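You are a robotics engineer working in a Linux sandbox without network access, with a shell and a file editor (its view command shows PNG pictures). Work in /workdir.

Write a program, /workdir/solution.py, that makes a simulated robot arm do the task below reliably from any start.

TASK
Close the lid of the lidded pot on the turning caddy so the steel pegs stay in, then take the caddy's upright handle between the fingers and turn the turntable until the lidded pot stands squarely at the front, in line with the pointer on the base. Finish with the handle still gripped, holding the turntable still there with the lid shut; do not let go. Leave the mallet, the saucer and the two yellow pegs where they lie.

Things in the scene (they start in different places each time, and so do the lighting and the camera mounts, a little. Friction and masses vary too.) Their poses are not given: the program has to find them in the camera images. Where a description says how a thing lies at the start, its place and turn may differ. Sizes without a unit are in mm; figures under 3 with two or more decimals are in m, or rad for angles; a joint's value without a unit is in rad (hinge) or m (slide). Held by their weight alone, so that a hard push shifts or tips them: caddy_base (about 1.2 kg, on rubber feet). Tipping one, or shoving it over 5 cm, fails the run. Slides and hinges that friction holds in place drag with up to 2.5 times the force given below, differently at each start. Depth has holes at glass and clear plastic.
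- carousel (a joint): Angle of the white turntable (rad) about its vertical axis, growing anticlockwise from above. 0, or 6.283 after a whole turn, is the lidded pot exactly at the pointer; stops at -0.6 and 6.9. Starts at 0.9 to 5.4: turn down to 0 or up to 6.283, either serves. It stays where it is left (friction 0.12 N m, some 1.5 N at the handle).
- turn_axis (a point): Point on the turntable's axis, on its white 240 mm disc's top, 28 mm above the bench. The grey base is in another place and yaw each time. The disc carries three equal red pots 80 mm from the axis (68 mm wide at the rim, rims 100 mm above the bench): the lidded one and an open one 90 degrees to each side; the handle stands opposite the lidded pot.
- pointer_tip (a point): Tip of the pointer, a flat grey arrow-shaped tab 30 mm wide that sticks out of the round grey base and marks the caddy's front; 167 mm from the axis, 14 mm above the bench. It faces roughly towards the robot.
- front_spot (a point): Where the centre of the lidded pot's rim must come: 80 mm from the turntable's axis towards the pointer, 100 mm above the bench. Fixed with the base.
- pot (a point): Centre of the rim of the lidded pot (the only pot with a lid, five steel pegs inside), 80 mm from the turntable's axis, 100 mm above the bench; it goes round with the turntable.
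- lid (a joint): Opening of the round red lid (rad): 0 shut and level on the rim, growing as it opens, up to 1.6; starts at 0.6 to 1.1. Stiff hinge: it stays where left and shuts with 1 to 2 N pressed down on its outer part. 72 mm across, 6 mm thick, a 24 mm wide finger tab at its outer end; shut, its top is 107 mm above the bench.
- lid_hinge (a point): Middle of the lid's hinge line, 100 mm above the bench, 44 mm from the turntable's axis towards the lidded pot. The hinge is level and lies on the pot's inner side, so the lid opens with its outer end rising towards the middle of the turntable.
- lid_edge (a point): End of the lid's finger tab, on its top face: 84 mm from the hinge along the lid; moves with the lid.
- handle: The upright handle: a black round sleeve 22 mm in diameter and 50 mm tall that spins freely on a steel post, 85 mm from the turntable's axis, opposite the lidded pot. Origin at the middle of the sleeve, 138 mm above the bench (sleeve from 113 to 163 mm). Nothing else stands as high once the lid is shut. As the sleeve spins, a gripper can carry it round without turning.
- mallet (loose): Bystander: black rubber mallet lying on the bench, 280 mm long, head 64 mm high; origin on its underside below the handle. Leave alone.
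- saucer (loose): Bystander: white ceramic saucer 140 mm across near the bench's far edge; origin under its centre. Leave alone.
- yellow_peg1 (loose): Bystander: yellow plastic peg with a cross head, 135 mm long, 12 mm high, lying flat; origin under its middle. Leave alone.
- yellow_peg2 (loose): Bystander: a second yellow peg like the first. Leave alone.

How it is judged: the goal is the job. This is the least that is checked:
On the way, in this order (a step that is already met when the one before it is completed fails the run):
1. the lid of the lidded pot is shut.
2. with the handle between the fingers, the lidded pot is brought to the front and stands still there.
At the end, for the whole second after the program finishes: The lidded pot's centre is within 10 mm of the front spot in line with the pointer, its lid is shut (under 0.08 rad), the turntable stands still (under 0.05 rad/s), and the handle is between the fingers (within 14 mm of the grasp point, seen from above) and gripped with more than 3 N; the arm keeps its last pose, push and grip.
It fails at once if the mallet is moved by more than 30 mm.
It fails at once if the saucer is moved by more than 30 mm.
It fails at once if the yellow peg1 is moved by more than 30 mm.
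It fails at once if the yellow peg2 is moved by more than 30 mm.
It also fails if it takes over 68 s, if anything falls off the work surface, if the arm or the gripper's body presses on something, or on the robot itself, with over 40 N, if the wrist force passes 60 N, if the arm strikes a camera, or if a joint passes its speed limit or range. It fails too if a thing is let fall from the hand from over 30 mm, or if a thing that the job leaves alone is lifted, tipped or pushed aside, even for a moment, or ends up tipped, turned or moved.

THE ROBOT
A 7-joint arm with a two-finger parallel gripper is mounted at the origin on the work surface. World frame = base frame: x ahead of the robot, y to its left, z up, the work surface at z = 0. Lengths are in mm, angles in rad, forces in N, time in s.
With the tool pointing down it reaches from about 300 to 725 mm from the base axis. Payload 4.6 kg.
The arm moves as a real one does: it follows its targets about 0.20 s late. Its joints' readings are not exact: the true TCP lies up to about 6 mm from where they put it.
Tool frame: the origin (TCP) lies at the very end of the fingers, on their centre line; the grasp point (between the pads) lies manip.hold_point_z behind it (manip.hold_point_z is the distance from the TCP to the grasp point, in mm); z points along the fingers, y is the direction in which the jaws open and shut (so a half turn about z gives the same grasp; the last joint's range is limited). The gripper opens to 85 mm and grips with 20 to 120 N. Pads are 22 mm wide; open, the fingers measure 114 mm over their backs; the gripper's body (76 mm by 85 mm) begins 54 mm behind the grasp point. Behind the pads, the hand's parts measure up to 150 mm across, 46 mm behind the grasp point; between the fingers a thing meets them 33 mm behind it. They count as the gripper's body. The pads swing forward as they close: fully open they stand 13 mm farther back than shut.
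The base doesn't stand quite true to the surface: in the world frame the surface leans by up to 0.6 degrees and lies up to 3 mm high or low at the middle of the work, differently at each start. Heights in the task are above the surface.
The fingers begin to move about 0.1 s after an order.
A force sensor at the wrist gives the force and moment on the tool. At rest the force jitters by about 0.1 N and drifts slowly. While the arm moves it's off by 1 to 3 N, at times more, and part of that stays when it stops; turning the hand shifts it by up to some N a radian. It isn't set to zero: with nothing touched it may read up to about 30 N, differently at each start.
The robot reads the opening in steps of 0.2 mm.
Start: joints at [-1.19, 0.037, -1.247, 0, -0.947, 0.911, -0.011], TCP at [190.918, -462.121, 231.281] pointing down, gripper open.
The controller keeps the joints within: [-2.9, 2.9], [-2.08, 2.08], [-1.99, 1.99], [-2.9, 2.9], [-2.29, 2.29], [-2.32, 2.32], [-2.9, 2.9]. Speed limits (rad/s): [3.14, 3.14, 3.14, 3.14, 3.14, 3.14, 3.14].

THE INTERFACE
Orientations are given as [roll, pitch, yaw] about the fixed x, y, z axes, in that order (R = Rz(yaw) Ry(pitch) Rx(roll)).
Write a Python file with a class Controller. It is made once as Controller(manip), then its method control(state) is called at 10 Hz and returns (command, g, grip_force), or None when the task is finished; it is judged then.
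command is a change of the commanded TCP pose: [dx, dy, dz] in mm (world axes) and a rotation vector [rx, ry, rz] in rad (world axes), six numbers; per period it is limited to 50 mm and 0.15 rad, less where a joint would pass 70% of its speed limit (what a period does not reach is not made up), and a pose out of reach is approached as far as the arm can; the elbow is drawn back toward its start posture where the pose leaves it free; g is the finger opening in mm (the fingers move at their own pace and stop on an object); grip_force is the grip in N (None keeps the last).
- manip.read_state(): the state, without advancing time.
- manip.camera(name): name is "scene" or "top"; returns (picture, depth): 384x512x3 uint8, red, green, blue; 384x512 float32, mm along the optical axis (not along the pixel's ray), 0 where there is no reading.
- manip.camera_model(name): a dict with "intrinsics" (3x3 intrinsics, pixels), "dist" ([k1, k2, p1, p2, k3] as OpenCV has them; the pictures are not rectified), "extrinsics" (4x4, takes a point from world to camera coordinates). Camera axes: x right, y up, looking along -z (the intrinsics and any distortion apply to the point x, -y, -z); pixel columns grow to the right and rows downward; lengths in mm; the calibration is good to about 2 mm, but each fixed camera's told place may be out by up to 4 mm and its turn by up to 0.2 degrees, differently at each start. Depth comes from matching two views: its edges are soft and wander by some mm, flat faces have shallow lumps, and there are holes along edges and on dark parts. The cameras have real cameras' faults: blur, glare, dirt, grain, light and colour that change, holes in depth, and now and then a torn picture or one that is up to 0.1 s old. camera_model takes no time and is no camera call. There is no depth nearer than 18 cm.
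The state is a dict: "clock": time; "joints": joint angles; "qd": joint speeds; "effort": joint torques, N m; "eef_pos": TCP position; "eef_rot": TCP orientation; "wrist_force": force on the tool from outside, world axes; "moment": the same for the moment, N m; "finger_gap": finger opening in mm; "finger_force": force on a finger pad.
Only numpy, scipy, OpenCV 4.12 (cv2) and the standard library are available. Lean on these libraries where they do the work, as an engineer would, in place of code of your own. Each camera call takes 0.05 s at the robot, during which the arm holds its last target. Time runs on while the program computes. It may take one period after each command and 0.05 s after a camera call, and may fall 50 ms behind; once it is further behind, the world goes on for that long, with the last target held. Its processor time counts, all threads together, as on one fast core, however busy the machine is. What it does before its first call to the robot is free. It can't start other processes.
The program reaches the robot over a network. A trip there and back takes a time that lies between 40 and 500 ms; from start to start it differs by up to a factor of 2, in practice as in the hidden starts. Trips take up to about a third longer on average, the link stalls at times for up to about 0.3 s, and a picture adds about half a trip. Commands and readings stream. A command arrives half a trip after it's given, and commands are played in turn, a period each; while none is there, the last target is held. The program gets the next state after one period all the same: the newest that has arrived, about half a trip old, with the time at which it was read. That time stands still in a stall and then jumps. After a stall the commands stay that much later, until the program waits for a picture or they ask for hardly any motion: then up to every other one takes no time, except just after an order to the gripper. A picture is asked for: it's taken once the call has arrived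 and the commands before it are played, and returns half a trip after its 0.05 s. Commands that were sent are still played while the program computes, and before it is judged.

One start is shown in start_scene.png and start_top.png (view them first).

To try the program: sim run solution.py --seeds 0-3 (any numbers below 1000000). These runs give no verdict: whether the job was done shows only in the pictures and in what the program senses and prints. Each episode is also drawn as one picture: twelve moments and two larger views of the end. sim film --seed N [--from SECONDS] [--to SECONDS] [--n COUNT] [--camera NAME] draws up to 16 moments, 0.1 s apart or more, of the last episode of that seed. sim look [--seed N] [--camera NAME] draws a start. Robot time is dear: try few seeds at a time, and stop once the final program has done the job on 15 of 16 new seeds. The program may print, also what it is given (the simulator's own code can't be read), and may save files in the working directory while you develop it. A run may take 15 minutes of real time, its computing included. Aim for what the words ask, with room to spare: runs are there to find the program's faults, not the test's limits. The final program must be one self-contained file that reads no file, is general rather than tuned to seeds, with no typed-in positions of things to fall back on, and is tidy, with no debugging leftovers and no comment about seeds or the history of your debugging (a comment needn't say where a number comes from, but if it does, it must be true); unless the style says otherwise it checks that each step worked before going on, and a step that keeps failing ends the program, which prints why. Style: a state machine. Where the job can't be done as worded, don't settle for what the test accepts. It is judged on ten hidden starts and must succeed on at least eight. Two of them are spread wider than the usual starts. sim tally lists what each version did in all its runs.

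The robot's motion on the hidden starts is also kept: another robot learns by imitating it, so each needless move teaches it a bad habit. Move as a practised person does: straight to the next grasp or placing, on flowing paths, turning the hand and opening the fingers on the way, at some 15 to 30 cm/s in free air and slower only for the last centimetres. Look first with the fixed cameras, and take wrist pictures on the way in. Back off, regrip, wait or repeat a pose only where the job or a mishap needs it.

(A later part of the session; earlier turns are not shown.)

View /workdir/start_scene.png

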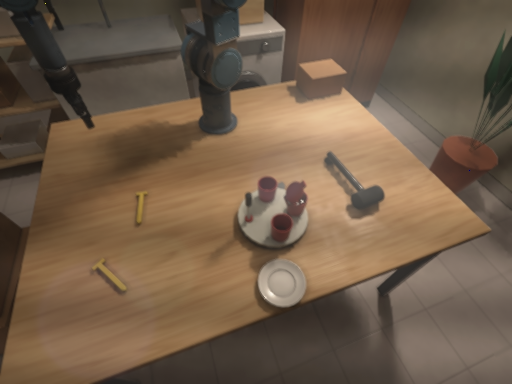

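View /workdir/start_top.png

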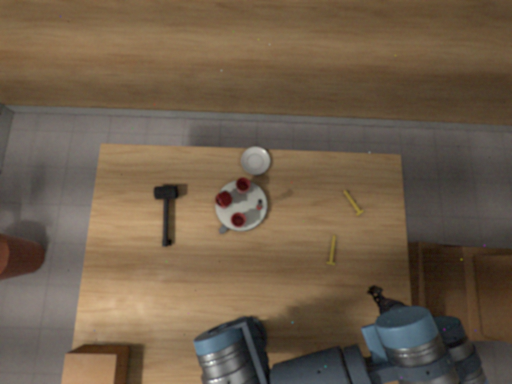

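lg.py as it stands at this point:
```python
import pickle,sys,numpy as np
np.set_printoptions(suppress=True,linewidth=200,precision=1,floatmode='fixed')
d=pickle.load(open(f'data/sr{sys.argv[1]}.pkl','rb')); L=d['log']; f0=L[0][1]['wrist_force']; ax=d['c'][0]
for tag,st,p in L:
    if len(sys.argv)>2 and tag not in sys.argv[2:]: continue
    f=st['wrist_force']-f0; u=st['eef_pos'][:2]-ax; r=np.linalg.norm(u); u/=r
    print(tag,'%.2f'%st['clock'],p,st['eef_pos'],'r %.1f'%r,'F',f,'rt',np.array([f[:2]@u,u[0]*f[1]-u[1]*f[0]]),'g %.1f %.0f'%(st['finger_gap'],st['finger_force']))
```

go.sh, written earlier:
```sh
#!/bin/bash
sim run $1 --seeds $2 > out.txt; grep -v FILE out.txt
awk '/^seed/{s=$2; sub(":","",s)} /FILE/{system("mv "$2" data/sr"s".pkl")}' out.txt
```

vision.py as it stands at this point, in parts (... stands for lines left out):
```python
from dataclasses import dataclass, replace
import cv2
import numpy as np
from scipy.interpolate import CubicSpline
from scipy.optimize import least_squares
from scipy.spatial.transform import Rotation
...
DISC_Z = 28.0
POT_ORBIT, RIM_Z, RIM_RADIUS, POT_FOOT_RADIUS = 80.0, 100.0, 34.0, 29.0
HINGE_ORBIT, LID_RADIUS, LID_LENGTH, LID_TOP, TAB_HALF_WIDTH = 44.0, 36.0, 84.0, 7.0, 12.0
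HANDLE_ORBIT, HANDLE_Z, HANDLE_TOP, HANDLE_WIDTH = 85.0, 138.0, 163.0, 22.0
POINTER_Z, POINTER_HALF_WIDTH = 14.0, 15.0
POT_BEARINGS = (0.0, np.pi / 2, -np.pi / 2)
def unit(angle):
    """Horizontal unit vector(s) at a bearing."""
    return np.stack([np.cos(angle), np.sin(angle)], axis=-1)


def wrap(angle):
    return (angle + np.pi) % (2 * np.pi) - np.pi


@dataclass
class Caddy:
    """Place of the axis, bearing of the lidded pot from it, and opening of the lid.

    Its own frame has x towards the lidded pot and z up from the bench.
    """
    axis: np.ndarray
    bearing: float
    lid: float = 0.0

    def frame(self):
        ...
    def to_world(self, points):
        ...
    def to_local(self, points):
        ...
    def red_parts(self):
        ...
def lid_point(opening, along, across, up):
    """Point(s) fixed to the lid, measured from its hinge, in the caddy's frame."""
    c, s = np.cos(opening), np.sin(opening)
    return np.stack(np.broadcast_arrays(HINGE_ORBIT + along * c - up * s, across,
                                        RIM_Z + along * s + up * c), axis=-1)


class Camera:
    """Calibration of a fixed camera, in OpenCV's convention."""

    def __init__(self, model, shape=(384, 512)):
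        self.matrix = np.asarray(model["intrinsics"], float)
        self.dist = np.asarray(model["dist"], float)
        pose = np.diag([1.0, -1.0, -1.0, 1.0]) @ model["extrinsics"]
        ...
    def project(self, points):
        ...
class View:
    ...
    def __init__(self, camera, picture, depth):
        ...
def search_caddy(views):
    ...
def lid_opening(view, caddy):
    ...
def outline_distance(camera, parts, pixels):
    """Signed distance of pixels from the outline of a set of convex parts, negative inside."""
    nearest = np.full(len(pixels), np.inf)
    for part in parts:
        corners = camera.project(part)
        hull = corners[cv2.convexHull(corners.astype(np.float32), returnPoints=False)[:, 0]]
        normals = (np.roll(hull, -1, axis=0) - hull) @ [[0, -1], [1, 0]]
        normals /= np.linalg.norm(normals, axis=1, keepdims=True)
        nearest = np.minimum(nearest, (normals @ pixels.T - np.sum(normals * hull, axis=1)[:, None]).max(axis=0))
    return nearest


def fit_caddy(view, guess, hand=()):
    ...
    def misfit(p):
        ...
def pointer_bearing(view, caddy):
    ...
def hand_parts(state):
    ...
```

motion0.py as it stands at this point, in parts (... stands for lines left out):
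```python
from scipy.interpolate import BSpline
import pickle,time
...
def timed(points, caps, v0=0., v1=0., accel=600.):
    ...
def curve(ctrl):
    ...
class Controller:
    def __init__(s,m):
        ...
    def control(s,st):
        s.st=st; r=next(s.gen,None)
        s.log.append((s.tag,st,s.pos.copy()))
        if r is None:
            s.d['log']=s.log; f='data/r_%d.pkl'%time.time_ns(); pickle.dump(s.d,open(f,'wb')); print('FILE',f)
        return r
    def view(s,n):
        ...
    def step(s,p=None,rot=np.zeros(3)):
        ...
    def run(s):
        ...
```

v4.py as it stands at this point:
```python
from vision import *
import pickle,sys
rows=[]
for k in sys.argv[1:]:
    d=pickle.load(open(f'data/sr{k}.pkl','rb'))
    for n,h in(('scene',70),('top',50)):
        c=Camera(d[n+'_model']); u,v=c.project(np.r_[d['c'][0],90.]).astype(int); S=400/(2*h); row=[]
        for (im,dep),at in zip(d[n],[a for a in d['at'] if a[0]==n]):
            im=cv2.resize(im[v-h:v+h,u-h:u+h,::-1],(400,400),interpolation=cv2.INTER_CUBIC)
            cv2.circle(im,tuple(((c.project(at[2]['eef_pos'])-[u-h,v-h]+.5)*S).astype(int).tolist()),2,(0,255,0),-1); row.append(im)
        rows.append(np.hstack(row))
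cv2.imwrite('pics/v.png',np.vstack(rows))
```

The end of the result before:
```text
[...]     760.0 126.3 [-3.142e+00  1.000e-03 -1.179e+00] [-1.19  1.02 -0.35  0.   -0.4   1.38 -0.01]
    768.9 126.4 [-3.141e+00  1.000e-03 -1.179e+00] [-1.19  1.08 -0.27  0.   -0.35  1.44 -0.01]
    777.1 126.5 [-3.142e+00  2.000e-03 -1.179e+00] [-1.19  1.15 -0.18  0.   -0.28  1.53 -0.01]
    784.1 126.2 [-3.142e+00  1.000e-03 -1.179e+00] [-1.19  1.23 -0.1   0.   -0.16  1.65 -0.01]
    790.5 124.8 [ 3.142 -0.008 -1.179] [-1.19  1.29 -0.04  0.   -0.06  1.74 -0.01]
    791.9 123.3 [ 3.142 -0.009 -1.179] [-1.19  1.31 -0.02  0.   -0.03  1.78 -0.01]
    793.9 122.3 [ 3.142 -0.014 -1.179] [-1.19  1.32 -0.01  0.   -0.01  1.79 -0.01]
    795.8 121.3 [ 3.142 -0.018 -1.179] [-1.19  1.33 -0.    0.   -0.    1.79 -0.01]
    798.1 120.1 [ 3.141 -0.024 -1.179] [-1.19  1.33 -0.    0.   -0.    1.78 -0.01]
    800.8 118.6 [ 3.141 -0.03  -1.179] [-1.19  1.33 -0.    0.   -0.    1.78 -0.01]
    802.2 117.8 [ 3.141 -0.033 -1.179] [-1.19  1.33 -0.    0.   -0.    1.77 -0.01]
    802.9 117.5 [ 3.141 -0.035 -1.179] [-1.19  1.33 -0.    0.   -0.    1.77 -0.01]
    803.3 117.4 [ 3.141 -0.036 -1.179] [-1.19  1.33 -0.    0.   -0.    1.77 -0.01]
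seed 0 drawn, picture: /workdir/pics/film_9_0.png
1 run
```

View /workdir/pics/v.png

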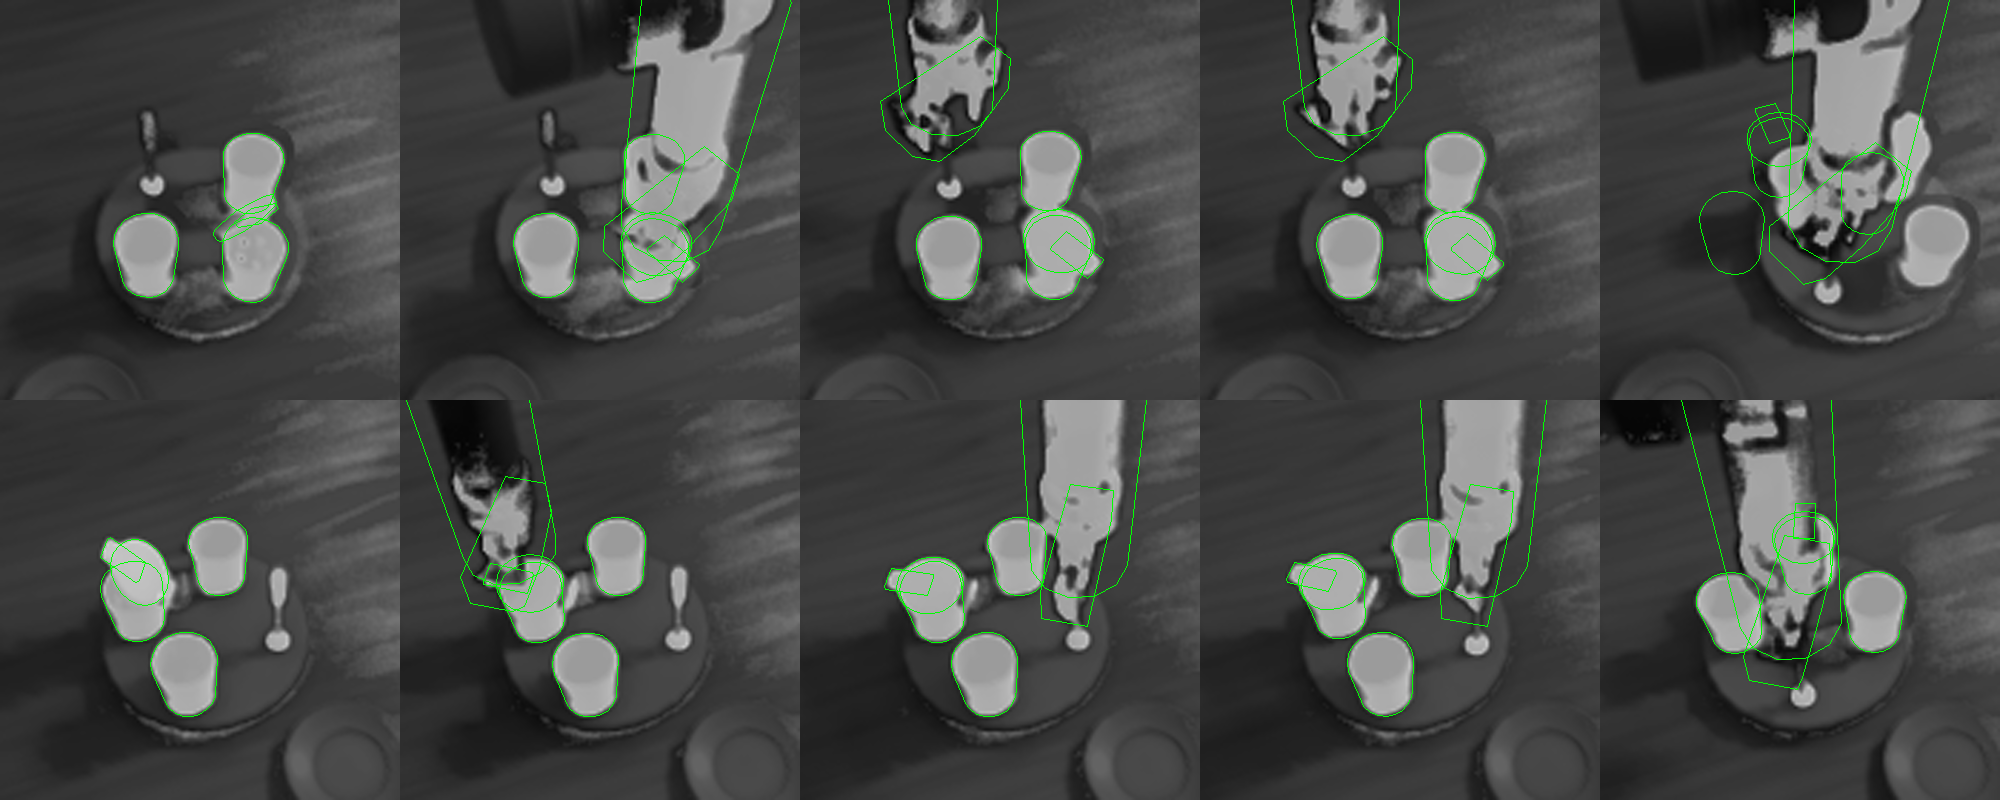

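```bash
cd /workdir; cat > solution.py <<'E'
"""Shut the lid of the caddy's lidded pot, then turn that pot to the pointer by the handle.

States: look -> shut_lid -> take_handle -> turn -> verify. Each checks its own result;
a mishap leads through withdraw back to look. Units are mm, rad, N and s.
"""
from collections import Counter
from dataclasses import dataclass, replace

import cv2
import numpy as np
from scipy.interpolate import BSpline
from scipy.optimize import least_squares
from scipy.spatial.transform import Rotation

# The caddy: orbits are distances from the turntable's axis, heights are above the bench.
DISC_Z = 28.0
POT_BEARINGS = (0.0, np.pi / 2, -np.pi / 2)
POT_ORBIT, RIM_Z, RIM_RADIUS, POT_FOOT_RADIUS = 80.0, 100.0, 34.0, 29.0
HINGE_ORBIT, LID_RADIUS, LID_LENGTH, LID_TOP, TAB_HALF_WIDTH = 44.0, 36.0, 84.0, 7.0, 12.0
SHUT_LID_Z = RIM_Z + LID_TOP
HANDLE_ORBIT, HANDLE_WIDTH, COLLAR_RADIUS, COLLAR_TOP = 85.0, 22.0, 12.0, 38.0
POINTER_Z, POINTER_HALF_WIDTH = 14.0, 15.0

# Motion.
PERIOD = 0.1
TRAVEL_Z, TRAVEL_SPEED, ACCELERATION = 215.0, 280.0, 600.0
PAD_HALF_WIDTH, OPEN_GAP, GRIP_FORCE = 11.0, 64.0, 25.0
GRASP_Z = 143.0          # height of the grasp point on the sleeve
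LID_LEVER = 58.0         # distance from the hinge at which the fingertips push
LID_SHUT = 0.2           # a lid seen at a smaller opening looks shut
HEIGHT_DOUBT = 13.0      # how far from its nominal height the arm may find the shut lid
PRESS_FROM_Z, PRESS_SPEED = 114.0, 9.0
PRESS_LEAD = 4.0         # the target's lead over the arm, which bounds the force in a stall
SEAT_FORCE = 4.0         # rise over the hinge's drag when the lid meets the rim
TURN_SPEED, TURN_ACCELERATION = 60.0, 70.0
HOLD_DOWN = 10.0         # load on the handle that keeps the caddy on all its feet
HOLD_DOWN_GAIN = 0.02    # mm per N and period
GRIP_STIFFNESS = 12.0    # N per mm between the arm's reading and the handle
JAM_FORCE = 25.0
ALIGNED = 0.045          # accepted angle between the pot and the pointer


def unit(angle):
    """Horizontal unit vector(s) at a bearing."""
    return np.stack([np.cos(angle), np.sin(angle)], axis=-1)


def bearing_of(vector):
    return np.arctan2(vector[1], vector[0])


def wrap(angle):
    return (angle + np.pi) % (2 * np.pi) - np.pi


def rings(centre, *radii_and_heights):
    """Points on level circles about a vertical line."""
    ring = unit(np.linspace(0, 2 * np.pi, 20, endpoint=False))
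    return np.vstack([np.c_[centre + radius * ring, np.full(len(ring), z)] for radius, z in radii_and_heights])


def lid_point(opening, along, across, up):
    """Point(s) fixed to the lid, measured from its hinge, in the caddy's frame."""
    c, s = np.cos(opening), np.sin(opening)
    return np.stack(np.broadcast_arrays(HINGE_ORBIT + along * c - up * s, across,
                                        RIM_Z + along * s + up * c), axis=-1)


@dataclass
class Caddy:
    """Place of the axis, bearing of the lidded pot from it, and opening of the lid.

    The caddy's frame has x towards the lidded pot and z up from the bench.
    """
    axis: np.ndarray
    bearing: float
    lid: float = 0.0

    def to_world(self, points):
        return Rotation.from_rotvec([0, 0, self.bearing]).apply(points) + [*self.axis, 0]

    def to_local(self, points):
        return Rotation.from_rotvec([0, 0, -self.bearing]).apply(points - [*self.axis, 0])

    def red_parts(self):
        """World points that span each convex red part: pots, the handle's collar, lid and tab."""
        parts = [rings(POT_ORBIT * unit(b), (RIM_RADIUS, RIM_Z), (POT_FOOT_RADIUS, DISC_Z)) for b in POT_BEARINGS]
        parts.append(rings([-HANDLE_ORBIT, 0], (COLLAR_RADIUS, DISC_Z), (COLLAR_RADIUS, COLLAR_TOP)))
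        plate = rings([LID_RADIUS, 0], (LID_RADIUS, 0), (LID_RADIUS, LID_TOP))
        tab = np.array([[x, y, z] for x in (LID_RADIUS, LID_LENGTH)
                        for y in (-TAB_HALF_WIDTH, TAB_HALF_WIDTH) for z in (0, LID_TOP)])
        parts += [lid_point(self.lid, *part.T) for part in (plate, tab)]
        return [self.to_world(part) for part in parts]


def hand_parts(state):
    """World points that span convex covers of the fingers and of the wrist."""
    corners = np.array([[1, 1], [1, -1], [-1, 1], [-1, -1]])
    fingers = np.vstack([np.c_[corners * half, np.full(4, z)]
                         for half, z in (((13, 26), 0), ((22, 66), -55), ((22, 66), -100))])
    wrist = rings([0, 0], (48, -70), (48, -350))
    attitude = Rotation.from_euler("xyz", state["eef_rot"])
    return [state["eef_pos"] + attitude.apply(part) for part in (fingers, wrist)]


# ---------------------------------------------------------------- vision

class Camera:
    """Calibration of a fixed camera, in OpenCV's convention."""

    def __init__(self, model, shape=(384, 512)):
        self.matrix = np.asarray(model["intrinsics"], float)
        self.dist = np.asarray(model["dist"], float)
        pose = np.diag([1.0, -1.0, -1.0, 1.0]) @ model["extrinsics"]
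        self.rvec, self.tvec = cv2.Rodrigues(pose[:3, :3])[0], pose[:3, 3].copy()
        self.origin = -pose[:3, :3].T @ self.tvec
        self.pixels = np.indices(shape, float)[::-1].transpose(1, 2, 0).copy()
        flat = cv2.undistortPoints(self.pixels.reshape(-1, 1, 2), self.matrix, self.dist)
        self.rays = np.dstack([flat.reshape(*shape, 2), np.ones(shape)]) @ pose[:3, :3]

    def project(self, points):
        flat = cv2.projectPoints(points.reshape(-1, 3), self.rvec, self.tvec, self.matrix, self.dist)[0]
        return flat.reshape(*points.shape[:-1], 2)

    def outline_distance(self, parts, pixels):
        """Signed distance of pixels from the outline of a set of convex parts, negative inside."""
        nearest = np.full(len(pixels), np.inf)
        for part in parts:
            corners = self.project(part)
            hull = corners[cv2.convexHull(corners.astype(np.float32), returnPoints=False)[:, 0]]
            normals = (np.roll(hull, -1, axis=0) - hull) @ [[0, -1], [1, 0]]
            normals /= np.linalg.norm(normals, axis=1, keepdims=True)
            beyond_edges = normals @ pixels.T - np.sum(normals * hull, axis=1, keepdims=True)
            nearest = np.minimum(nearest, beyond_edges.max(axis=0))
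        return nearest


class View:
    """One picture as world points and colour cues, with the bench as the reference for depth and red."""

    def __init__(self, camera, picture, depth):
        self.camera = camera
        self.valid = depth > 0
        points = camera.origin + camera.rays * depth[..., None]
        x, y, z = points.transpose(2, 0, 1)
        ahead = self.valid & (x > 200) & (np.hypot(x, y) < 900)
        bench = ahead & (np.abs(z) < 30)
        scale = camera.origin[2] / (camera.origin[2] - np.median(z[bench]))
        self.points = camera.origin + scale * (points - camera.origin)

        r, g, b = cv2.split(cv2.GaussianBlur(picture.astype(np.float32), (0, 0), 0.6) + 4)
        self.warmth = (r - b) / (r + b)
        redness = (r - 1.7 * g + 0.7 * b) / (r + g + b)
        redness -= np.median(redness[bench])
        # Glare pales the red, so the scale follows the strongest red nearby.
        full = np.clip(0.5 * cv2.dilate(cv2.blur(redness, (3, 3)), np.ones((9, 9))), 0.07, 0.18)
        self.red = np.clip((redness - 0.03) / (full - 0.03), 0, 1)
        self.red_points = self.points[ahead & (self.red > 0.5)]


def search_caddy(points):
    """Rough pose of the caddy: the best match of three pots to a plan of the raised red points."""
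    cell, half, corner, size = 5.0, 25, np.array([100.0, -700.0]), np.array([180, 280])
    points = points[(points[:, 2] > DISC_Z) & (points[:, 2] < RIM_Z + LID_LENGTH)]
    counts = np.histogram2d(points[:, 0], points[:, 1], size, np.c_[corner, corner + cell * size])[0]
    plan = (counts > 0).astype(np.float32)
    offsets = cell * np.mgrid[-half:half + 1, -half:half + 1].transpose(1, 2, 0)
    matches = []
    for bearing in np.linspace(-np.pi, np.pi, 60, endpoint=False):
        pots = sum(np.linalg.norm(offsets - POT_ORBIT * unit(bearing + b), axis=2) < LID_RADIUS for b in POT_BEARINGS)
        _, score, _, (col, row) = cv2.minMaxLoc(cv2.matchTemplate(plan, pots.astype(np.float32), cv2.TM_CCORR))
        matches.append((score, row, col, bearing))
    _, row, col, bearing = max(matches)
    caddy = Caddy(corner + cell * (np.array([row, col]) + half + 0.5), bearing)

    x, y, z = (caddy.to_local(points) - [HINGE_ORBIT, 0, RIM_Z]).T
    span = np.hypot(x, z)
    on_lid = (np.abs(y) < 22) & (span > 25) & (span < 65) & (z > -4) & (x > -15)
    if on_lid.any():
        caddy.lid = np.median(np.arctan2(z, x)[on_lid] - np.arcsin(LID_TOP / span[on_lid]))
    return caddy


def fit_caddy(view, guess, state):
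    """Fit the red parts' outline to what the arm leaves visible; None if it does not match."""
    camera, parts = view.camera, guess.red_parts()
    corners = camera.project(np.vstack(parts))
    near = np.all((camera.pixels > corners.min(axis=0) - 8) & (camera.pixels < corners.max(axis=0) + 8), axis=2)
    near &= ~(view.valid & (view.points[..., 2] > TRAVEL_Z))
    pixels, red = camera.pixels[near], view.red[near]
    used = np.abs(camera.outline_distance(parts, pixels) - 1) < 5
    used &= camera.outline_distance(hand_parts(state), pixels) > 2
    pixels, red = pixels[used], red[used]
    if red.sum() < 100:
        return None

    def misfit(p):
        x, y, bearing, lid, bleed = p
        distance = camera.outline_distance(Caddy(np.array([x, y]), bearing, lid).red_parts(), pixels)
        return np.r_[0.5 - 0.5 * np.tanh(distance - bleed) - red, 3 * (lid - guess.lid)]

    fit = least_squares(misfit, [*guess.axis, guess.bearing, guess.lid, 0.0], x_scale=[3, 3, 0.04, 0.1, 1],
                        loss="soft_l1", f_scale=0.3, ftol=1e-3, max_nfev=15)
    if np.mean(np.abs(fit.fun) > 0.5) > 0.12 or abs(fit.x[4]) > 2:
        return None
    return Caddy(fit.x[:2], fit.x[2], fit.x[3])


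def find_pointer(view, axis):
    """Bearing at which a grey strip sticks out over the warm-coloured bench; None if there is none."""
    bearings = bearing_of(-axis) + np.radians(np.arange(-85, 85, 0.5))
    along, across = np.mgrid[134:157:4, -30:31:4].reshape(2, -1, 1)
    xy = axis + along * unit(bearings)[:, None] + across * unit(bearings + np.pi / 2)[:, None]
    pixels = view.camera.project(np.dstack([xy, np.full(xy.shape[:2], POINTER_Z)]))
    warmth = cv2.remap(view.warmth, pixels.astype(np.float32), None, cv2.INTER_LINEAR)
    on_strip = np.abs(across[:, 0]) <= POINTER_HALF_WIDTH
    contrast = warmth[:, ~on_strip].mean(axis=1) - warmth[:, on_strip].mean(axis=1)
    return bearings[np.argmax(contrast)] if contrast.max() > 0.035 else None


# ---------------------------------------------------------------- paths

def rounded_path(corners):
    """Dense points on a smooth curve from the first point to the last that cuts the corners between."""
    degree = 2
    knots = np.r_[[0] * degree, np.linspace(0, 1, len(corners) - degree + 1), [1] * degree]
    return BSpline(knots, np.array(corners), degree)(np.linspace(0, 1, 200))


def pace(path, speed, end_speed=0.0, acceleration=ACCELERATION):
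    """One point per period along a dense path, from rest, within limits of speed and acceleration."""
    steps = np.diff(path, axis=0)
    lengths = np.linalg.norm(steps, axis=1) + 1e-9
    curvature = np.linalg.norm(np.diff(steps / lengths[:, None], axis=0), axis=1) / lengths[1:]
    limit = np.minimum(speed, np.r_[0, np.sqrt(acceleration / (curvature + 1e-9)), end_speed])
    run = np.r_[0, np.cumsum(lengths)]
    speeds = np.sqrt(np.min(limit ** 2 + 2 * acceleration * np.abs(run[:, None] - run), axis=1))
    times = np.r_[0, np.cumsum(2 * lengths / (speeds[1:] + speeds[:-1]))]
    ticks = np.linspace(0, times[-1], int(np.ceil(times[-1] / PERIOD)) + 1)[1:]
    return np.column_stack([np.interp(ticks, times, column) for column in path.T])


# ---------------------------------------------------------------- state machine

class Controller:
    """Each state is a generator that yields one command per period and returns the next state."""

    MAX_FAILURES = 3

    def __init__(self, manip):
        self.manip = manip
        self.cameras = {name: Camera(manip.camera_model(name)) for name in ("top", "scene")}
        self.state = None           # newest reading of the robot
        self.home = None            # start position, from which the arm hides nothing
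        self.target = None          # commanded TCP position
        self.attitude = None        # commanded TCP orientation
        self.gap = None             # commanded finger opening
        self.caddy = None           # best estimate of the caddy, for the arm
        self.seen = None            # the caddy as the scene camera last saw it
        self.pointer = None         # bearing of the pointer from the axis
        self.bench_z = 0.0          # height of the bench in the arm's readings
        self.force_zero = None      # wrist reading with nothing touched
        self.failures = Counter()
        self.machine = self.run()

    def control(self, state):
        self.state = state
        return next(self.machine, None)

    def run(self):
        self.take_pose_from_arm()
        self.home, self.gap = self.target, self.state["finger_gap"]
        step = self.look
        while step:
            step = yield from step()

    def failed(self, reason, retry):
        """The state to go on with after a failed check; None when it has failed too often."""
        self.failures[reason] += 1
        if self.failures[reason] >= self.MAX_FAILURES:
            print(f"Giving up: {reason}.")
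            return None
        print(f"Trying again: {reason}.")
        return retry

    # States

    def look(self):
        """Find the caddy with both cameras, and its pointer from above."""
        views = [self.view("top"), self.view("scene")]
        rough = search_caddy(np.vstack([view.red_points for view in views]))
        top, scene = (fit_caddy(view, rough, self.state) for view in views)
        fits = [fit for fit in (top, scene) if fit]
        self.pointer = find_pointer(views[0], (top or rough).axis)
        unclear = "the caddy and its pointer are not seen clearly"
        agreed = len(fits) == 2 and abs(wrap(top.bearing - scene.bearing)) < 0.08
        last_chance = self.failures[unclear] == self.MAX_FAILURES - 1
        if self.pointer is None or not (agreed or (fits and last_chance)):
            yield self.command()
            return self.failed(unclear, self.look)
        self.seen = scene or top
        self.caddy = Caddy(np.mean([fit.axis for fit in fits], axis=0),
                           np.mean([fit.bearing for fit in fits]), self.seen.lid)
        return self.shut_lid if self.caddy.lid > LID_SHUT else self.take_handle

    def shut_lid(self):
        """Sweep the lid down its arc with the shut fingertips, until it is felt to meet the rim."""
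        self.gap = 0.0
        openings = np.linspace(self.caddy.lid + 0.25, 0.3, 5)
        arc = lid_point(openings, LID_LEVER, 0.0, LID_TOP) - [PAD_HALF_WIDTH, 0, 0]
        arc = self.caddy.to_world(np.vstack([arc, [arc[-1, 0], 0, PRESS_FROM_Z]]))
        path = rounded_path([*self.route_over(arc[0]), *arc])
        speed = np.interp(path[:, 2], [PRESS_FROM_Z, 130, 170, TRAVEL_Z], [25, 70, 120, TRAVEL_SPEED])
        yield from self.follow(pace(path, speed, PRESS_SPEED), self.working_attitude())

        drag = [self.state["wrist_force"][2]]
        for _ in range(60):
            height, force = self.state["eef_pos"][2], self.state["wrist_force"][2]
            if height < SHUT_LID_Z - HEIGHT_DOUBT or force - drag[0] > JAM_FORCE:
                break
            if height < SHUT_LID_Z + HEIGHT_DOUBT and force - np.median(drag) > SEAT_FORCE:
                self.bench_z = height - SHUT_LID_Z
                yield self.command(np.r_[self.target[:2], height + 3])
                return self.take_handle
            drag.append(force)
            lowest = min(height, PRESS_FROM_Z) - PRESS_LEAD
            yield self.command(np.r_[self.target[:2], max(self.target[2] - PRESS_SPEED * PERIOD, lowest)])
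        return self.failed("the lid was not felt to meet the rim", self.withdraw)

    def take_handle(self):
        """Cross the turntable so that the handle comes between the fingers from the side, and grip it."""
        height = self.bench_z + GRASP_Z - self.manip.hold_point_z
        middle, grasp = self.caddy.to_world([[0, 0, height + 6], [-HANDLE_ORBIT, 0, height]])
        on_lid = self.target[2] < height
        route = [self.target, np.r_[self.target[:2], height + 6]] if on_lid else self.route_over(middle)
        path = pace(rounded_path([*route, middle, grasp]), TRAVEL_SPEED)
        yield self.command(path[0])
        self.gap = OPEN_GAP
        yield from self.follow(path[1:], self.working_attitude())
        if not (yield from self.wait_for(lambda: np.linalg.norm(self.state["eef_pos"] - grasp) < 8)):
            return self.failed("the hand did not reach the handle", self.withdraw)

        self.gap, free_forces = 0.0, []
        for _ in range(3):
            free_forces.append(self.state["wrist_force"])
            yield self.command()
        self.force_zero = np.median(free_forces, axis=0)
        if not (yield from self.wait_for(self.holds_handle)):
            return self.failed("the handle is not between the fingers", self.withdraw)

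        # The closing jaws draw the handle to their middle, which turns the turntable a little.
        seen = self.see_again(replace(self.seen, lid=0.0))
        if seen:
            if seen.lid > LID_SHUT:
                return self.failed("the lid is still open", self.withdraw)
            self.caddy.bearing += seen.bearing - self.seen.bearing
            self.seen = seen
        self.caddy.axis = self.state["eef_pos"][:2] + HANDLE_ORBIT * unit(self.caddy.bearing)
        return self.turn

    def turn(self):
        """Carry the handle round the shorter way, bearing down lightly and refining the axis by feel.

        A Kalman filter tracks the axis: the handle stays on its orbit, so any
        departure from it, in position or in radial force, is an error of the axis.
        """
        caddy = self.caddy
        sweep = np.linspace(0, wrap(self.pointer - caddy.bearing), 200)
        orbit = pace(-HANDLE_ORBIT * unit(caddy.bearing + sweep), TURN_SPEED, acceleration=TURN_ACCELERATION)
        tangent = unit(caddy.bearing + np.pi / 2)
        covariance = 2.0 * np.outer(tangent, tangent) + 0.1 * np.eye(2)
        for spoke in np.pad(orbit, ((0, 3), (0, 0)), "edge"):
            force = self.state["wrist_force"] - self.force_zero
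            if not self.holds_handle():
                return self.failed("the handle slipped out of the fingers", self.withdraw)
            if np.linalg.norm(force[:2]) > JAM_FORCE:
                return self.failed("the turntable is jammed", self.withdraw)
            offset = self.state["eef_pos"][:2] - caddy.axis
            outward = offset / np.linalg.norm(offset)
            error = outward @ (offset + force[:2] / GRIP_STIFFNESS) - HANDLE_ORBIT
            gain = covariance @ outward / (outward @ covariance @ outward + 1.0)
            caddy.axis = caddy.axis + gain * error
            covariance += 0.03 * np.eye(2) - np.outer(gain, outward @ covariance)
            height = self.target[2] + HOLD_DOWN_GAIN * (force[2] - HOLD_DOWN)
            yield self.command(np.r_[caddy.axis + spoke, height])
        return self.verify

    def verify(self):
        """Check that the base has stayed put, the pot is at the pointer and the handle is still held."""
        yield self.command()
        seen = self.see_again(Caddy(self.seen.axis, self.pointer))
        if not self.holds_handle():
            return self.failed("the handle slipped out of the fingers", self.withdraw)
        if not seen or np.linalg.norm(seen.axis - self.seen.axis) > 7:
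            return self.failed("the caddy is not where it should be", self.withdraw)
        if abs(wrap(seen.bearing - self.pointer)) > ALIGNED:
            self.caddy = Caddy(self.target[:2] + HANDLE_ORBIT * unit(seen.bearing), seen.bearing)
            return self.failed("the pot is not in line with the pointer", self.turn)
        print("Done: the lid is shut and the pot is held at the pointer.")
        return None

    def withdraw(self):
        """After a mishap: let go, and clear the cameras' view for a fresh look."""
        yield self.command(self.state["eef_pos"])
        self.gap = OPEN_GAP
        for _ in range(7):
            yield self.command()
        self.take_pose_from_arm()
        above = np.r_[self.target[:2], TRAVEL_Z]
        path = rounded_path([self.target, above, above + [0, 0, 20], self.home])
        yield from self.follow(pace(path, TRAVEL_SPEED), self.attitude)
        return self.look

    # Senses

    def view(self, name):
        return View(self.cameras[name], *self.manip.camera(name))

    def see_again(self, guess):
        """The caddy in a new scene picture, or in a second one if the first is no good; else None."""
        return fit_caddy(self.view("scene"), guess, self.state) or fit_caddy(self.view("scene"), guess, self.state)

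    def holds_handle(self):
        return abs(self.state["finger_gap"] - HANDLE_WIDTH) < 4 and self.state["finger_force"] > 8

    # Moves

    def take_pose_from_arm(self):
        self.target = np.array(self.state["eef_pos"])
        self.attitude = Rotation.from_euler("xyz", self.state["eef_rot"])

    def working_attitude(self):
        """Tool down and jaws square to the line from lid to handle, by the smaller turn of the hand."""
        yaw = self.attitude.as_euler("xyz")[2]
        return Rotation.from_euler("xyz", [np.pi, 0, yaw + wrap(2 * (self.caddy.bearing - yaw)) / 2])

    def route_over(self, point):
        """Corners of a route, clear of the caddy, from the present target to above a point."""
        above = np.r_[point[:2], TRAVEL_Z]
        back = self.target - above
        return [self.target, above + 60 * back / np.linalg.norm(back), above]

    def command(self, target=None, rotation=(0.0, 0.0, 0.0)):
        """The command that moves the target to a new position, or holds it."""
        shift = np.zeros(3) if target is None else target - self.target
        self.target = self.target + shift
        return np.r_[shift, rotation], self.gap, GRIP_FORCE

    def follow(self, points, attitude):
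        """Go through one point per period, turning the hand smoothly over the first part of the way."""
        rotation = (attitude * self.attitude.inv()).as_rotvec()
        self.attitude = attitude
        progress = np.minimum(np.linspace(0, 1.7, len(points) + 1), 1)
        for point, share in zip(points, np.diff(0.5 - 0.5 * np.cos(np.pi * progress))):
            yield self.command(point, share * rotation)

    def wait_for(self, condition, timeout=2.0):
        """Hold the target until a condition is met; returns whether it was."""
        for _ in range(round(timeout / PERIOD)):
            if condition():
                return True
            yield self.command()
        return False
E
cat > wrap.py <<'E'

import pickle,time
_Base=Controller; _fit=fit_caddy; FITS=[]
def fit_caddy(v,g,s):
    r=_fit(v,g,s); FITS.append(r and (r.axis.copy(),r.bearing,r.lid)); return r
class Controller(_Base):
    def __init__(s,m):
        super().__init__(m); s.log=[]; s.d={n+'_model':m.camera_model(n) for n in s.cameras}; s.d.update(top=[],scene=[],at=[],ax=[]); s.tag='look'
    def view(s,n):
        a=s.manip.camera(n); s.d[n].append(a); s.d['at'].append((n,s.tag,s.state)); return View(s.cameras[n],*a)
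    def control(s,st):
        r=super().control(st)
        if r is not None: s.tag=s.machine.gi_yieldfrom.__name__
        if s.caddy and 'c' not in s.d: s.d['c']=(s.caddy.axis.copy(),s.caddy.bearing,s.caddy.lid,s.pointer)
        s.log.append((s.tag,st,s.target.copy())); s.d['ax'].append(s.caddy and s.caddy.axis.copy())
        if r is None:
            s.d.update(log=s.log,fits=FITS,f0=s.force_zero,bz=s.bench_z,ptr=s.pointer); f='data/r_%d.pkl'%time.time_ns(); pickle.dump(s.d,open(f,'wb')); print('FILE',f)
        return r
E
cat > summ.py <<'E'
import pickle,sys,numpy as np
np.set_printoptions(suppress=True,linewidth=200,precision=1,floatmode='fixed')
w=lambda a:np.degrees((a+np.pi)%(2*np.pi)-np.pi)
for k in sys.argv[1:]:
    d=pickle.load(open(f'data/sr{k}.pkl','rb')); F=d['fits']; L=d['log']; ax,b,lid,pb=d['c']
    if None in F or len(F)!=4: print(k,'FITS',F); F=[f for f in F if f]
    T=[(s,p,a) for (t,s,p),a in zip(L,d['ax']) if t=='turn']; f=np.array([s['wrist_force']-d['f0'] for s,p,a in T]); u=np.array([s['eef_pos'][:2]-a for s,p,a in T])/85; fr=(f[:,:2]*u).sum(1)
    print(k,'axis',ax,'ptr %.0f sweep %.0f lid %.2f>%.2f'%(w(pb),w(pb-b),lid,F[2][2]),'cams',F[0][0]-F[1][0],'%.1f'%w(F[0][1]-F[1][1]),'bz %.1f'%d['bz'],'draw %.1fmm'%(85*(F[2][1]-F[1][1])),'Fr %.1f..%.1f Fz %.1f..%.1f dz %.1f'%(fr.min(),fr.max(),f[:,2].min(),f[:,2].max(),T[-1][1][2]-T[0][1][2]),'kf',T[-1][2]-T[0][2],'base',F[-1][0]-F[1][0],'ERR %.1f'%w(F[-1][1]-d['ptr']),'gap %.1f %.0f'%(L[-1][1]['finger_gap'],L[-1][1]['finger_force']))
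E
cat solution.py wrap.py > dev.py; ./go.sh dev.py 0-3; python3 summ.py 0 1 2 3; python3 lg.py 2 | tail -n +36
```

```text
seed 0: ran (13.1 s, 0.15 s of it while the program computed)
  peaks (forces smoothed over 0.04 s; joint_speed as a share of its limit): {'wrist_N': 19.7, 'joint_speed': 0.37}
  printed:
    Done: the lid is shut and the pot is held at the pointer.
seed 1: ran (15.25 s, 0.1 s of it while the program computed)
  peaks (forces smoothed over 0.04 s; joint_speed as a share of its limit): {'wrist_N': 26.32, 'joint_speed': 0.21}
  printed:
    Done: the lid is shut and the pot is held at the pointer.
seed 2: ran (15.45 s, 0.1 s of it while the program computed)
  peaks (forces smoothed over 0.04 s; joint_speed as a share of its limit): {'wrist_N': 23.88, 'joint_speed': 0.48}
  printed:
    Done: the lid is shut and the pot is held at the pointer.
seed 3: ran (13.44 s, 0.16 s of it while the program computed)
  peaks (forces smoothed over 0.04 s; joint_speed as a share of its limit): {'wrist_N': 25.0, 'joint_speed': 0.4}
  printed:
    Done: the lid is shut and the pot is held at the pointer.
seed 0 drawn, picture: /workdir/pics/film_13_0.png
seed 1 drawn, picture: /workdir/pics/film_13_1.png
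seed 2 drawn, picture: /workdir/pics/film_13_2.png
seed 3 drawn, picture: /workdir/pics/film_13_3.png
4 run
0 axis [600.8 -28.2] ptr 164 sweep 99 lid 1.07>0.02 cams [11.2 -2.2] 0.1 bz -1.0 draw 1.0mm Fr -5.4..1.3 Fz 2.4..10.4 dz -0.8 kf [ 0.6 -0.1] base [-1.2 -1.6] ERR -0.9 gap 21.4 27
1 axis [580.4 229.8] ptr -167 sweep -131 lid 0.75>0.01 cams [-2.9  7.7] 0.0 bz -5.2 draw -3.3mm Fr -6.3..1.1 Fz 2.4..12.6 dz -2.3 kf [-0.2 -0.2] base [ 0.8 -0.6] ERR 0.5 gap 21.4 27
2 axis [640.1 -12.7] ptr 177 sweep 154 lid 0.99>0.04 cams [ 6.3 -2.0] 0.3 bz -4.5 draw 2.0mm Fr -6.2..0.3 Fz 2.1..11.1 dz -0.8 kf [0.3 0.1] base [-1.3  0.5] ERR -1.4 gap 21.4 27
3 axis [ 587.5 -110.7] ptr 163 sweep -76 lid 0.83>0.01 cams [-1.5 -3.6] 0.4 bz -6.8 draw -4.0mm Fr -7.6..-1.8 Fz 0.1..12.4 dz -0.5 kf [-0.5  0.0] base [-0.1 -0.7] ERR 0.7 gap 21.4 27
shut_lid 3.97 [707.3  16.1 141.9] [684.0   5.7 165.3] r 47.6 F [-0.6 -0.1 -0.4] rt [-0.6  0.2] g 0.0 0
shut_lid 4.07 [712.2  18.2 136.1] [687.6   7.3 157.9] r 51.5 F [-0.2 -0.7 -0.9] rt [-0.5 -0.6] g 0.0 0
shut_lid 4.16 [716.0  19.8 130.2] [693.1   9.5 153.3] r 57.5 F [-1.9 -0.0  0.4] rt [-1.8  0.7] g 0.0 0
shut_lid 4.26 [718.3  20.8 124.6] [699.6  12.3 148.8] r 64.5 F [ 0.0 -0.2  2.4] rt [-0.0 -0.2] g 0.0 1
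shut_lid 4.38 [719.1  21.1 120.0] [706.5  15.3 142.7] r 72.1 F [-1.1 -0.3  2.3] rt [-1.1  0.2] g -0.0 1
shut_lid 4.47 [719.4  21.3 116.4] [711.0  17.3 137.4] r 77.0 F [-0.5  0.5  2.3] rt [-0.3  0.7] g -0.0 1
shut_lid 4.57 [719.5  21.3 114.0] [714.7  19.0 131.6] r 81.1 F [0.6 0.3 1.9] rt [0.7 0.0] g -0.0 1
shut_lid 4.67 [719.5  21.3 113.1] [716.7  20.0 126.2] r 83.2 F [ 0.5 -0.1  2.4] rt [ 0.4 -0.3] g -0.0 1
shut_lid 4.77 [719.5  21.3 112.2] [718.3  20.6 122.1] r 85.0 F [-0.4  1.3  1.7] rt [0.1 1.3] g 0.0 1
shut_lid 4.87 [719.5  21.3 111.3] [719.4  20.9 118.8] r 86.1 F [0.3 0.5 1.7] rt [0.5 0.3] g 0.0 1
shut_lid 4.97 [719.5  21.3 110.4] [719.6  21.0 115.9] r 86.3 F [ 0.1 -0.0  1.2] rt [ 0.1 -0.0] g 0.0 1
shut_lid 5.07 [719.5  21.3 110.0] [719.6  21.0 114.3] r 86.4 F [0.2 0.1 1.4] rt [ 0.2 -0.0] g 0.0 1
shut_lid 5.17 [719.5  21.3 109.1] [719.6  21.0 113.1] r 86.4 F [ 0.4 -0.1  1.5] rt [ 0.3 -0.2] g -0.0 1
shut_lid 5.27 [719.5  21.3 108.2] [719.6  21.0 112.0] r 86.4 F [0.8 0.1 1.7] rt [ 0.7 -0.2] g -0.0 1
shut_lid 5.36 [719.5  21.3 107.3] [719.6  21.0 111.2] r 86.3 F [0.6 0.2 1.7] rt [ 0.7 -0.1] g -0.0 1
shut_lid 5.47 [719.5  21.3 106.4] [719.6  21.1 110.3] r 86.3 F [0.8 0.1 1.8] rt [ 0.7 -0.2] g -0.0 1
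shut_lid 5.56 [719.5  21.3 105.6] [719.6  21.0 109.6] r 86.3 F [0.4 0.5 2.0] rt [0.5 0.3] g -0.0 1
shut_lid 5.67 [719.5  21.3 104.7] [719.6  21.1 108.6] r 86.3 F [0.7 0.2 1.7] rt [ 0.7 -0.1] g -0.0 1
shut_lid 5.77 [719.5  21.3 103.8] [719.5  21.1 107.7] r 86.3 F [ 0.8 -0.0  2.0] rt [ 0.7 -0.3] g -0.0 1
shut_lid 5.87 [719.5  21.3 102.9] [719.5  21.1 106.8] r 86.3 F [ 0.6 -0.1  1.8] rt [ 0.5 -0.3] g -0.0 1
shut_lid 5.97 [719.5  21.3 102.0] [719.5  21.1 106.0] r 86.3 F [0.6 0.4 1.7] rt [0.7 0.2] g -0.0 1
shut_lid 6.08 [719.5  21.3 101.1] [719.5  21.1 105.0] r 86.3 F [0.7 0.3 2.0] rt [0.8 0.0] g -0.0 1
shut_lid 6.17 [719.5  21.3 100.2] [719.5  21.1 104.1] r 86.3 F [0.9 0.6 1.9] rt [1.0 0.2] g 0.0 1
shut_lid 6.26 [719.5  21.3  99.4] [719.5  21.1 103.4] r 86.3 F [1.2 0.1 1.8] rt [ 1.1 -0.4] g 0.0 1
shut_lid 6.38 [719.5  21.3 105.5] [719.6  21.1 102.5] r 86.4 F [0.0 1.1 7.8] rt [0.5 1.0] g 0.0 4
take_handle 6.47 [719.3  21.2 108.2] [719.8  21.1 102.2] r 86.5 F [-2.7  0.6 16.9] rt [-2.3  1.6] g 0.0 8
take_handle 6.57 [716.4  19.9 115.2] [719.9  21.1 101.9] r 86.6 F [-5.4 -0.5 24.8] rt [-5.2  1.6] g 0.0 12
take_handle 6.66 [708.0  16.3 121.4] [719.9  21.1 102.2] r 86.6 F [-6.3 -1.4 15.8] rt [-6.3  1.1] g 0.0 8
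take_handle 6.78 [693.3  10.1 125.0] [719.5  21.1 103.8] r 86.3 F [-0.2  0.1 -0.4] rt [-0.1  0.1] g 0.0 0
take_handle 6.87 [673.3   1.5 125.7] [718.2  21.0 107.1] r 85.1 F [-0.2 -0.1 -0.1] rt [-0.2  0.0] g 8.3 0
take_handle 6.97 [649.1  -8.9 125.1] [714.7  19.7 114.1] r 81.3 F [-0.1 -0.2  0.2] rt [-0.1 -0.1] g 23.3 0
take_handle 7.08 [624.6 -19.4 124.0] [706.1  15.7 120.4] r 71.8 F [0.4 0.2 0.0] rt [0.5 0.1] g 39.4 0
take_handle 7.17 [602.1 -29.0 122.6] [693.9  10.2 123.8] r 58.4 F [0.8 0.2 0.4] rt [ 0.8 -0.2] g 53.1 0
take_handle 7.27 [584.5 -36.5 121.4] [675.7   2.1 125.7] r 38.6 F [ 0.0 -1.1  1.4] rt [-0.4 -1.0] g 63.9 0
take_handle 7.36 [572.0 -41.9 120.5] [655.9  -6.6 126.1] r 16.9 F [-0.7  0.2  0.6] rt [-0.6  0.5] g 64.1 0
take_handle 7.47 [564.6 -45.1 120.0] [629.1 -18.2 125.5] r 12.3 F [-0.3 -1.2  0.5] rt [0.8 1.0] g 64.1 0
take_handle 7.57 [562.0 -46.2 119.8] [609.4 -26.6 124.5] r 33.7 F [-0.3 -0.4  0.6] rt [0.4 0.3] g 64.1 0
take_handle 7.67 [562.0 -46.2 119.8] [590.1 -34.6 123.1] r 54.6 F [-0.4 -1.0  0.4] rt [0.7 0.7] g 64.1 0
take_handle 7.77 [562.0 -46.2 119.8] [577.9 -39.7 122.1] r 67.8 F [-1.8 -0.2 -0.5] rt [ 1.7 -0.6] g 64.1 0
take_handle 7.88 [562.0 -46.2 119.8] [568.8 -43.4 121.2] r 77.7 F [-1.3 -0.9  0.1] rt [1.5 0.3] g 64.1 0
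take_handle 7.97 [562.0 -46.2 119.8] [564.9 -45.1 120.6] r 81.9 F [-0.9 -0.5  0.3] rt [1.1 0.1] g 64.1 0
take_handle 8.07 [562.0 -46.2 119.8] [563.3 -45.8 120.3] r 83.6 F [-0.7  0.1  0.3] rt [ 0.6 -0.4] g 64.1 0
take_handle 8.18 [562.0 -46.2 119.8] [562.5 -46.1 120.1] r 84.5 F [-0.5 -0.4 -0.1] rt [0.7 0.2] g 54.6 0
take_handle 8.28 [562.0 -46.2 119.8] [562.3 -46.2 120.0] r 84.8 F [-0.5 -0.4 -0.1] rt [0.6 0.2] g 39.6 0
take_handle 8.38 [562.0 -46.2 119.8] [562.1 -46.2 120.0] r 84.9 F [-5.0  9.7  4.5] rt [  0.8 -10.8] g 24.4 5
turn 8.47 [562.5 -47.1 119.6] [562.2 -46.5 120.1] r 84.9 F [-0.2  1.2  2.3] rt [-0.3 -1.1] g 21.4 27
turn 8.81 [562.8 -47.8 119.5] [562.2 -46.5 120.1] r 85.0 F [1.4 0.5 5.1] rt [-1.5  0.1] g 21.4 27
turn 8.90 [563.6 -49.3 119.4] [562.2 -46.5 120.1] r 85.0 F [1.5 0.8 4.9] rt [-1.7 -0.2] g 21.4 27
turn 9.01 [564.7 -51.4 119.3] [562.2 -46.7 120.1] r 85.0 F [1.7 2.9 5.0] rt [-2.7 -2.0] g 21.4 27
turn 9.10 [566.2 -54.0 119.2] [562.4 -47.2 120.0] r 85.0 F [0.8 2.3 6.8] rt [-1.7 -1.8] g 21.4 27
turn 9.21 [568.2 -57.2 119.2] [563.0 -48.2 120.0] r 84.9 F [0.1 1.9 8.8] rt [-0.9 -1.7] g 21.4 27
turn 9.31 [570.6 -60.9 119.2] [563.7 -49.8 120.0] r 84.9 F [-0.2  1.9  9.9] rt [-0.6 -1.8] g 21.4 27
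turn 9.41 [573.7 -64.9 119.2] [564.9 -51.9 119.9] r 84.9 F [-1.1  2.0 10.9] rt [ 0.1 -2.3] g 21.4 27
turn 9.51 [577.5 -69.3 119.2] [566.4 -54.6 119.9] r 84.8 F [-1.6  1.0 10.9] rt [ 0.9 -1.6] g 21.4 27
turn 9.60 [581.7 -73.5 119.2] [568.1 -57.5 119.9] r 84.7 F [-1.4  0.8 10.9] rt [ 0.8 -1.4] g 21.4 27
turn 9.62 [586.2 -77.4 119.2] [568.5 -58.0 119.9] r 84.7 F [-1.8  1.2 10.7] rt [ 0.9 -2.0] g 21.4 27
turn 9.80 [590.9 -80.9 119.2] [573.5 -64.8 119.8] r 84.6 F [-1.3  0.5 10.5] rt [ 0.7 -1.2] g 21.4 27
turn 9.91 [595.9 -84.2 119.2] [576.2 -68.0 119.8] r 84.5 F [-1.2  1.4  9.8] rt [-0.0 -1.9] g 21.4 27
turn 10.01 [601.0 -87.0 119.2] [579.2 -71.1 119.8] r 84.4 F [-1.9  2.0  9.7] rt [-0.1 -2.8] g 21.4 27
turn 10.11 [606.4 -89.5 119.2] [583.0 -74.7 119.7] r 84.3 F [-1.6  1.1  8.7] rt [ 0.2 -1.9] g 21.4 27
turn 10.20 [611.9 -91.6 119.1] [586.9 -78.0 119.7] r 84.2 F [-2.1  0.9  8.7] rt [ 0.6 -2.2] g 21.4 27
turn 10.31 [617.6 -93.3 119.1] [592.0 -81.7 119.7] r 84.1 F [-1.5  1.1  7.9] rt [-0.1 -1.9] g 21.4 27
turn 10.40 [623.3 -94.6 119.1] [596.5 -84.5 119.6] r 84.0 F [-2.3  1.3  7.9] rt [ 0.1 -2.6] g 21.4 27
turn 10.50 [629.1 -95.6 119.0] [601.7 -87.3 119.6] r 83.9 F [-2.2  1.1  8.1] rt [ 0.0 -2.5] g 21.4 27
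turn 10.61 [635.0 -96.1 119.0] [607.5 -89.9 119.6] r 83.8 F [-1.9  0.6  7.6] rt [ 0.2 -2.0] g 21.4 27
turn 10.71 [640.9 -96.2 118.9] [613.0 -91.9 119.5] r 83.7 F [-1.8  1.2  8.0] rt [-0.5 -2.1] g 21.4 27
turn 10.81 [646.8 -95.8 118.9] [618.7 -93.6 119.5] r 83.7 F [-2.5  0.4  8.2] rt [ 0.3 -2.5] g 21.4 27
turn 10.90 [652.7 -95.1 118.8] [623.9 -94.7 119.5] r 83.6 F [-2.5 -0.2  9.0] rt [ 0.7 -2.4] g 21.4 27
turn 11.00 [658.5 -94.0 118.8] [629.8 -95.7 119.4] r 83.6 F [-2.1  2.2  8.0] rt [-1.9 -2.4] g 21.4 27
turn 11.11 [664.2 -92.4 118.8] [636.1 -96.2 119.4] r 83.6 F [-3.1  5.8  9.1] rt [-5.7 -3.4] g 21.4 27
turn 11.20 [669.7 -90.4 118.8] [641.4 -96.3 119.3] r 83.6 F [-2.5  5.6  9.6] rt [-5.7 -2.4] g 21.4 27
turn 11.30 [675.1 -88.1 118.7] [647.3 -96.0 119.3] r 83.6 F [-3.3  4.9  9.5] rt [-5.2 -2.9] g 21.4 27
turn 11.41 [680.4 -85.4 118.7] [653.6 -95.2 119.3] r 83.5 F [-3.0  3.8 10.1] rt [-4.2 -2.4] g 21.4 27
turn 11.51 [685.5 -82.4 118.7] [659.3 -94.0 119.3] r 83.5 F [-3.4  3.1  9.7] rt [-3.8 -2.6] g 21.4 27
turn 11.59 [690.4 -79.0 118.7] [664.0 -92.7 119.3] r 83.5 F [-3.0  2.3  9.3] rt [-3.1 -2.2] g 21.4 27
turn 11.71 [695.0 -75.3 118.7] [670.5 -90.5 119.3] r 83.5 F [-3.2  1.5  9.8] rt [-2.6 -2.4] g 21.4 27
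turn 11.81 [699.4 -71.4 118.7] [675.9 -88.2 119.3] r 83.5 F [-3.0  0.3 10.1] rt [-1.5 -2.6] g 21.4 27
turn 11.91 [703.5 -67.1 118.7] [681.1 -85.5 119.3] r 83.5 F [-2.8  0.3  9.8] rt [-1.7 -2.3] g 21.4 27
turn 12.01 [707.2 -62.5 118.7] [686.2 -82.4 119.3] r 83.6 F [-3.0 -0.4 10.0] rt [-1.3 -2.8] g 21.4 27
turn 12.10 [710.7 -57.7 118.7] [690.6 -79.3 119.3] r 83.6 F [-2.8 -0.4  9.5] rt [-1.4 -2.4] g 21.4 27
turn 12.21 [713.8 -52.6 118.7] [695.6 -75.3 119.4] r 83.7 F [-2.1 -1.3  9.8] rt [-0.4 -2.4] g 21.4 27
turn 12.31 [716.6 -47.4 118.6] [700.0 -71.3 119.4] r 83.7 F [-2.2 -1.2  9.9] rt [-0.8 -2.4] g 21.4 27
turn 12.40 [718.9 -42.0 118.6] [703.7 -67.3 119.4] r 83.8 F [-2.5 -0.9 10.3] rt [-1.2 -2.3] g 21.4 27
turn 12.50 [720.9 -36.5 118.6] [707.4 -62.8 119.4] r 83.9 F [-2.1 -2.4  9.9] rt [-0.2 -3.1] g 21.4 27
turn 12.61 [722.3 -31.6 118.6] [711.1 -57.5 119.4] r 84.0 F [-2.2 -2.3 10.1] rt [-0.6 -3.1] g 21.4 27
turn 12.69 [723.3 -27.3 118.6] [713.7 -53.3 119.4] r 84.0 F [-1.9 -2.1 10.9] rt [-0.7 -2.8] g 21.4 27
turn 12.80 [723.9 -23.6 118.7] [716.7 -47.7 119.5] r 84.1 F [-1.5 -1.3 10.8] rt [-0.8 -1.8] g 21.4 27
turn 12.91 [724.3 -20.6 118.7] [719.2 -41.9 119.5] r 84.2 F [-1.6 -1.6 10.6] rt [-1.0 -2.1] g 21.4 27
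turn 13.01 [724.6 -18.2 118.7] [720.9 -36.8 119.5] r 84.3 F [-1.3 -1.7 10.8] rt [-0.8 -2.0] g 21.4 27
turn 13.10 [724.7 -16.5 118.7] [722.2 -32.5 119.6] r 84.4 F [-1.1 -1.6 11.2] rt [-0.7 -1.8] g 21.4 27
turn 13.20 [724.8 -15.8 118.7] [723.2 -28.4 119.6] r 84.5 F [-1.2 -2.0 10.9] rt [-0.8 -2.2] g 21.4 27
turn 13.31 [724.8 -15.1 118.7] [723.9 -24.6 119.6] r 84.6 F [-1.4 -1.4 11.1] rt [-1.2 -1.6] g 21.4 27
turn 13.40 [724.8 -15.1 118.7] [724.2 -21.9 119.6] r 84.6 F [-1.4 -2.1 11.4] rt [-1.2 -2.2] g 21.4 27
turn 13.51 [724.8 -15.1 118.8] [724.5 -19.6 119.7] r 84.7 F [-1.5 -1.6 11.4] rt [-1.3 -1.7] g 21.4 27
turn 13.59 [724.8 -15.1 118.8] [724.6 -18.3 119.6] r 84.7 F [-2.1 -2.3 10.8] rt [-1.9 -2.5] g 21.4 27
verify 13.71 [724.8 -15.1 118.8] [724.7 -17.3 119.7] r 84.7 F [-1.8 -1.9 11.0] rt [-1.7 -2.0] g 21.4 27
verify 13.81 [724.8 -15.1 118.8] [724.7 -16.8 119.7] r 84.7 F [-1.7 -1.9 11.0] rt [-1.6 -1.9] g 21.4 27
```

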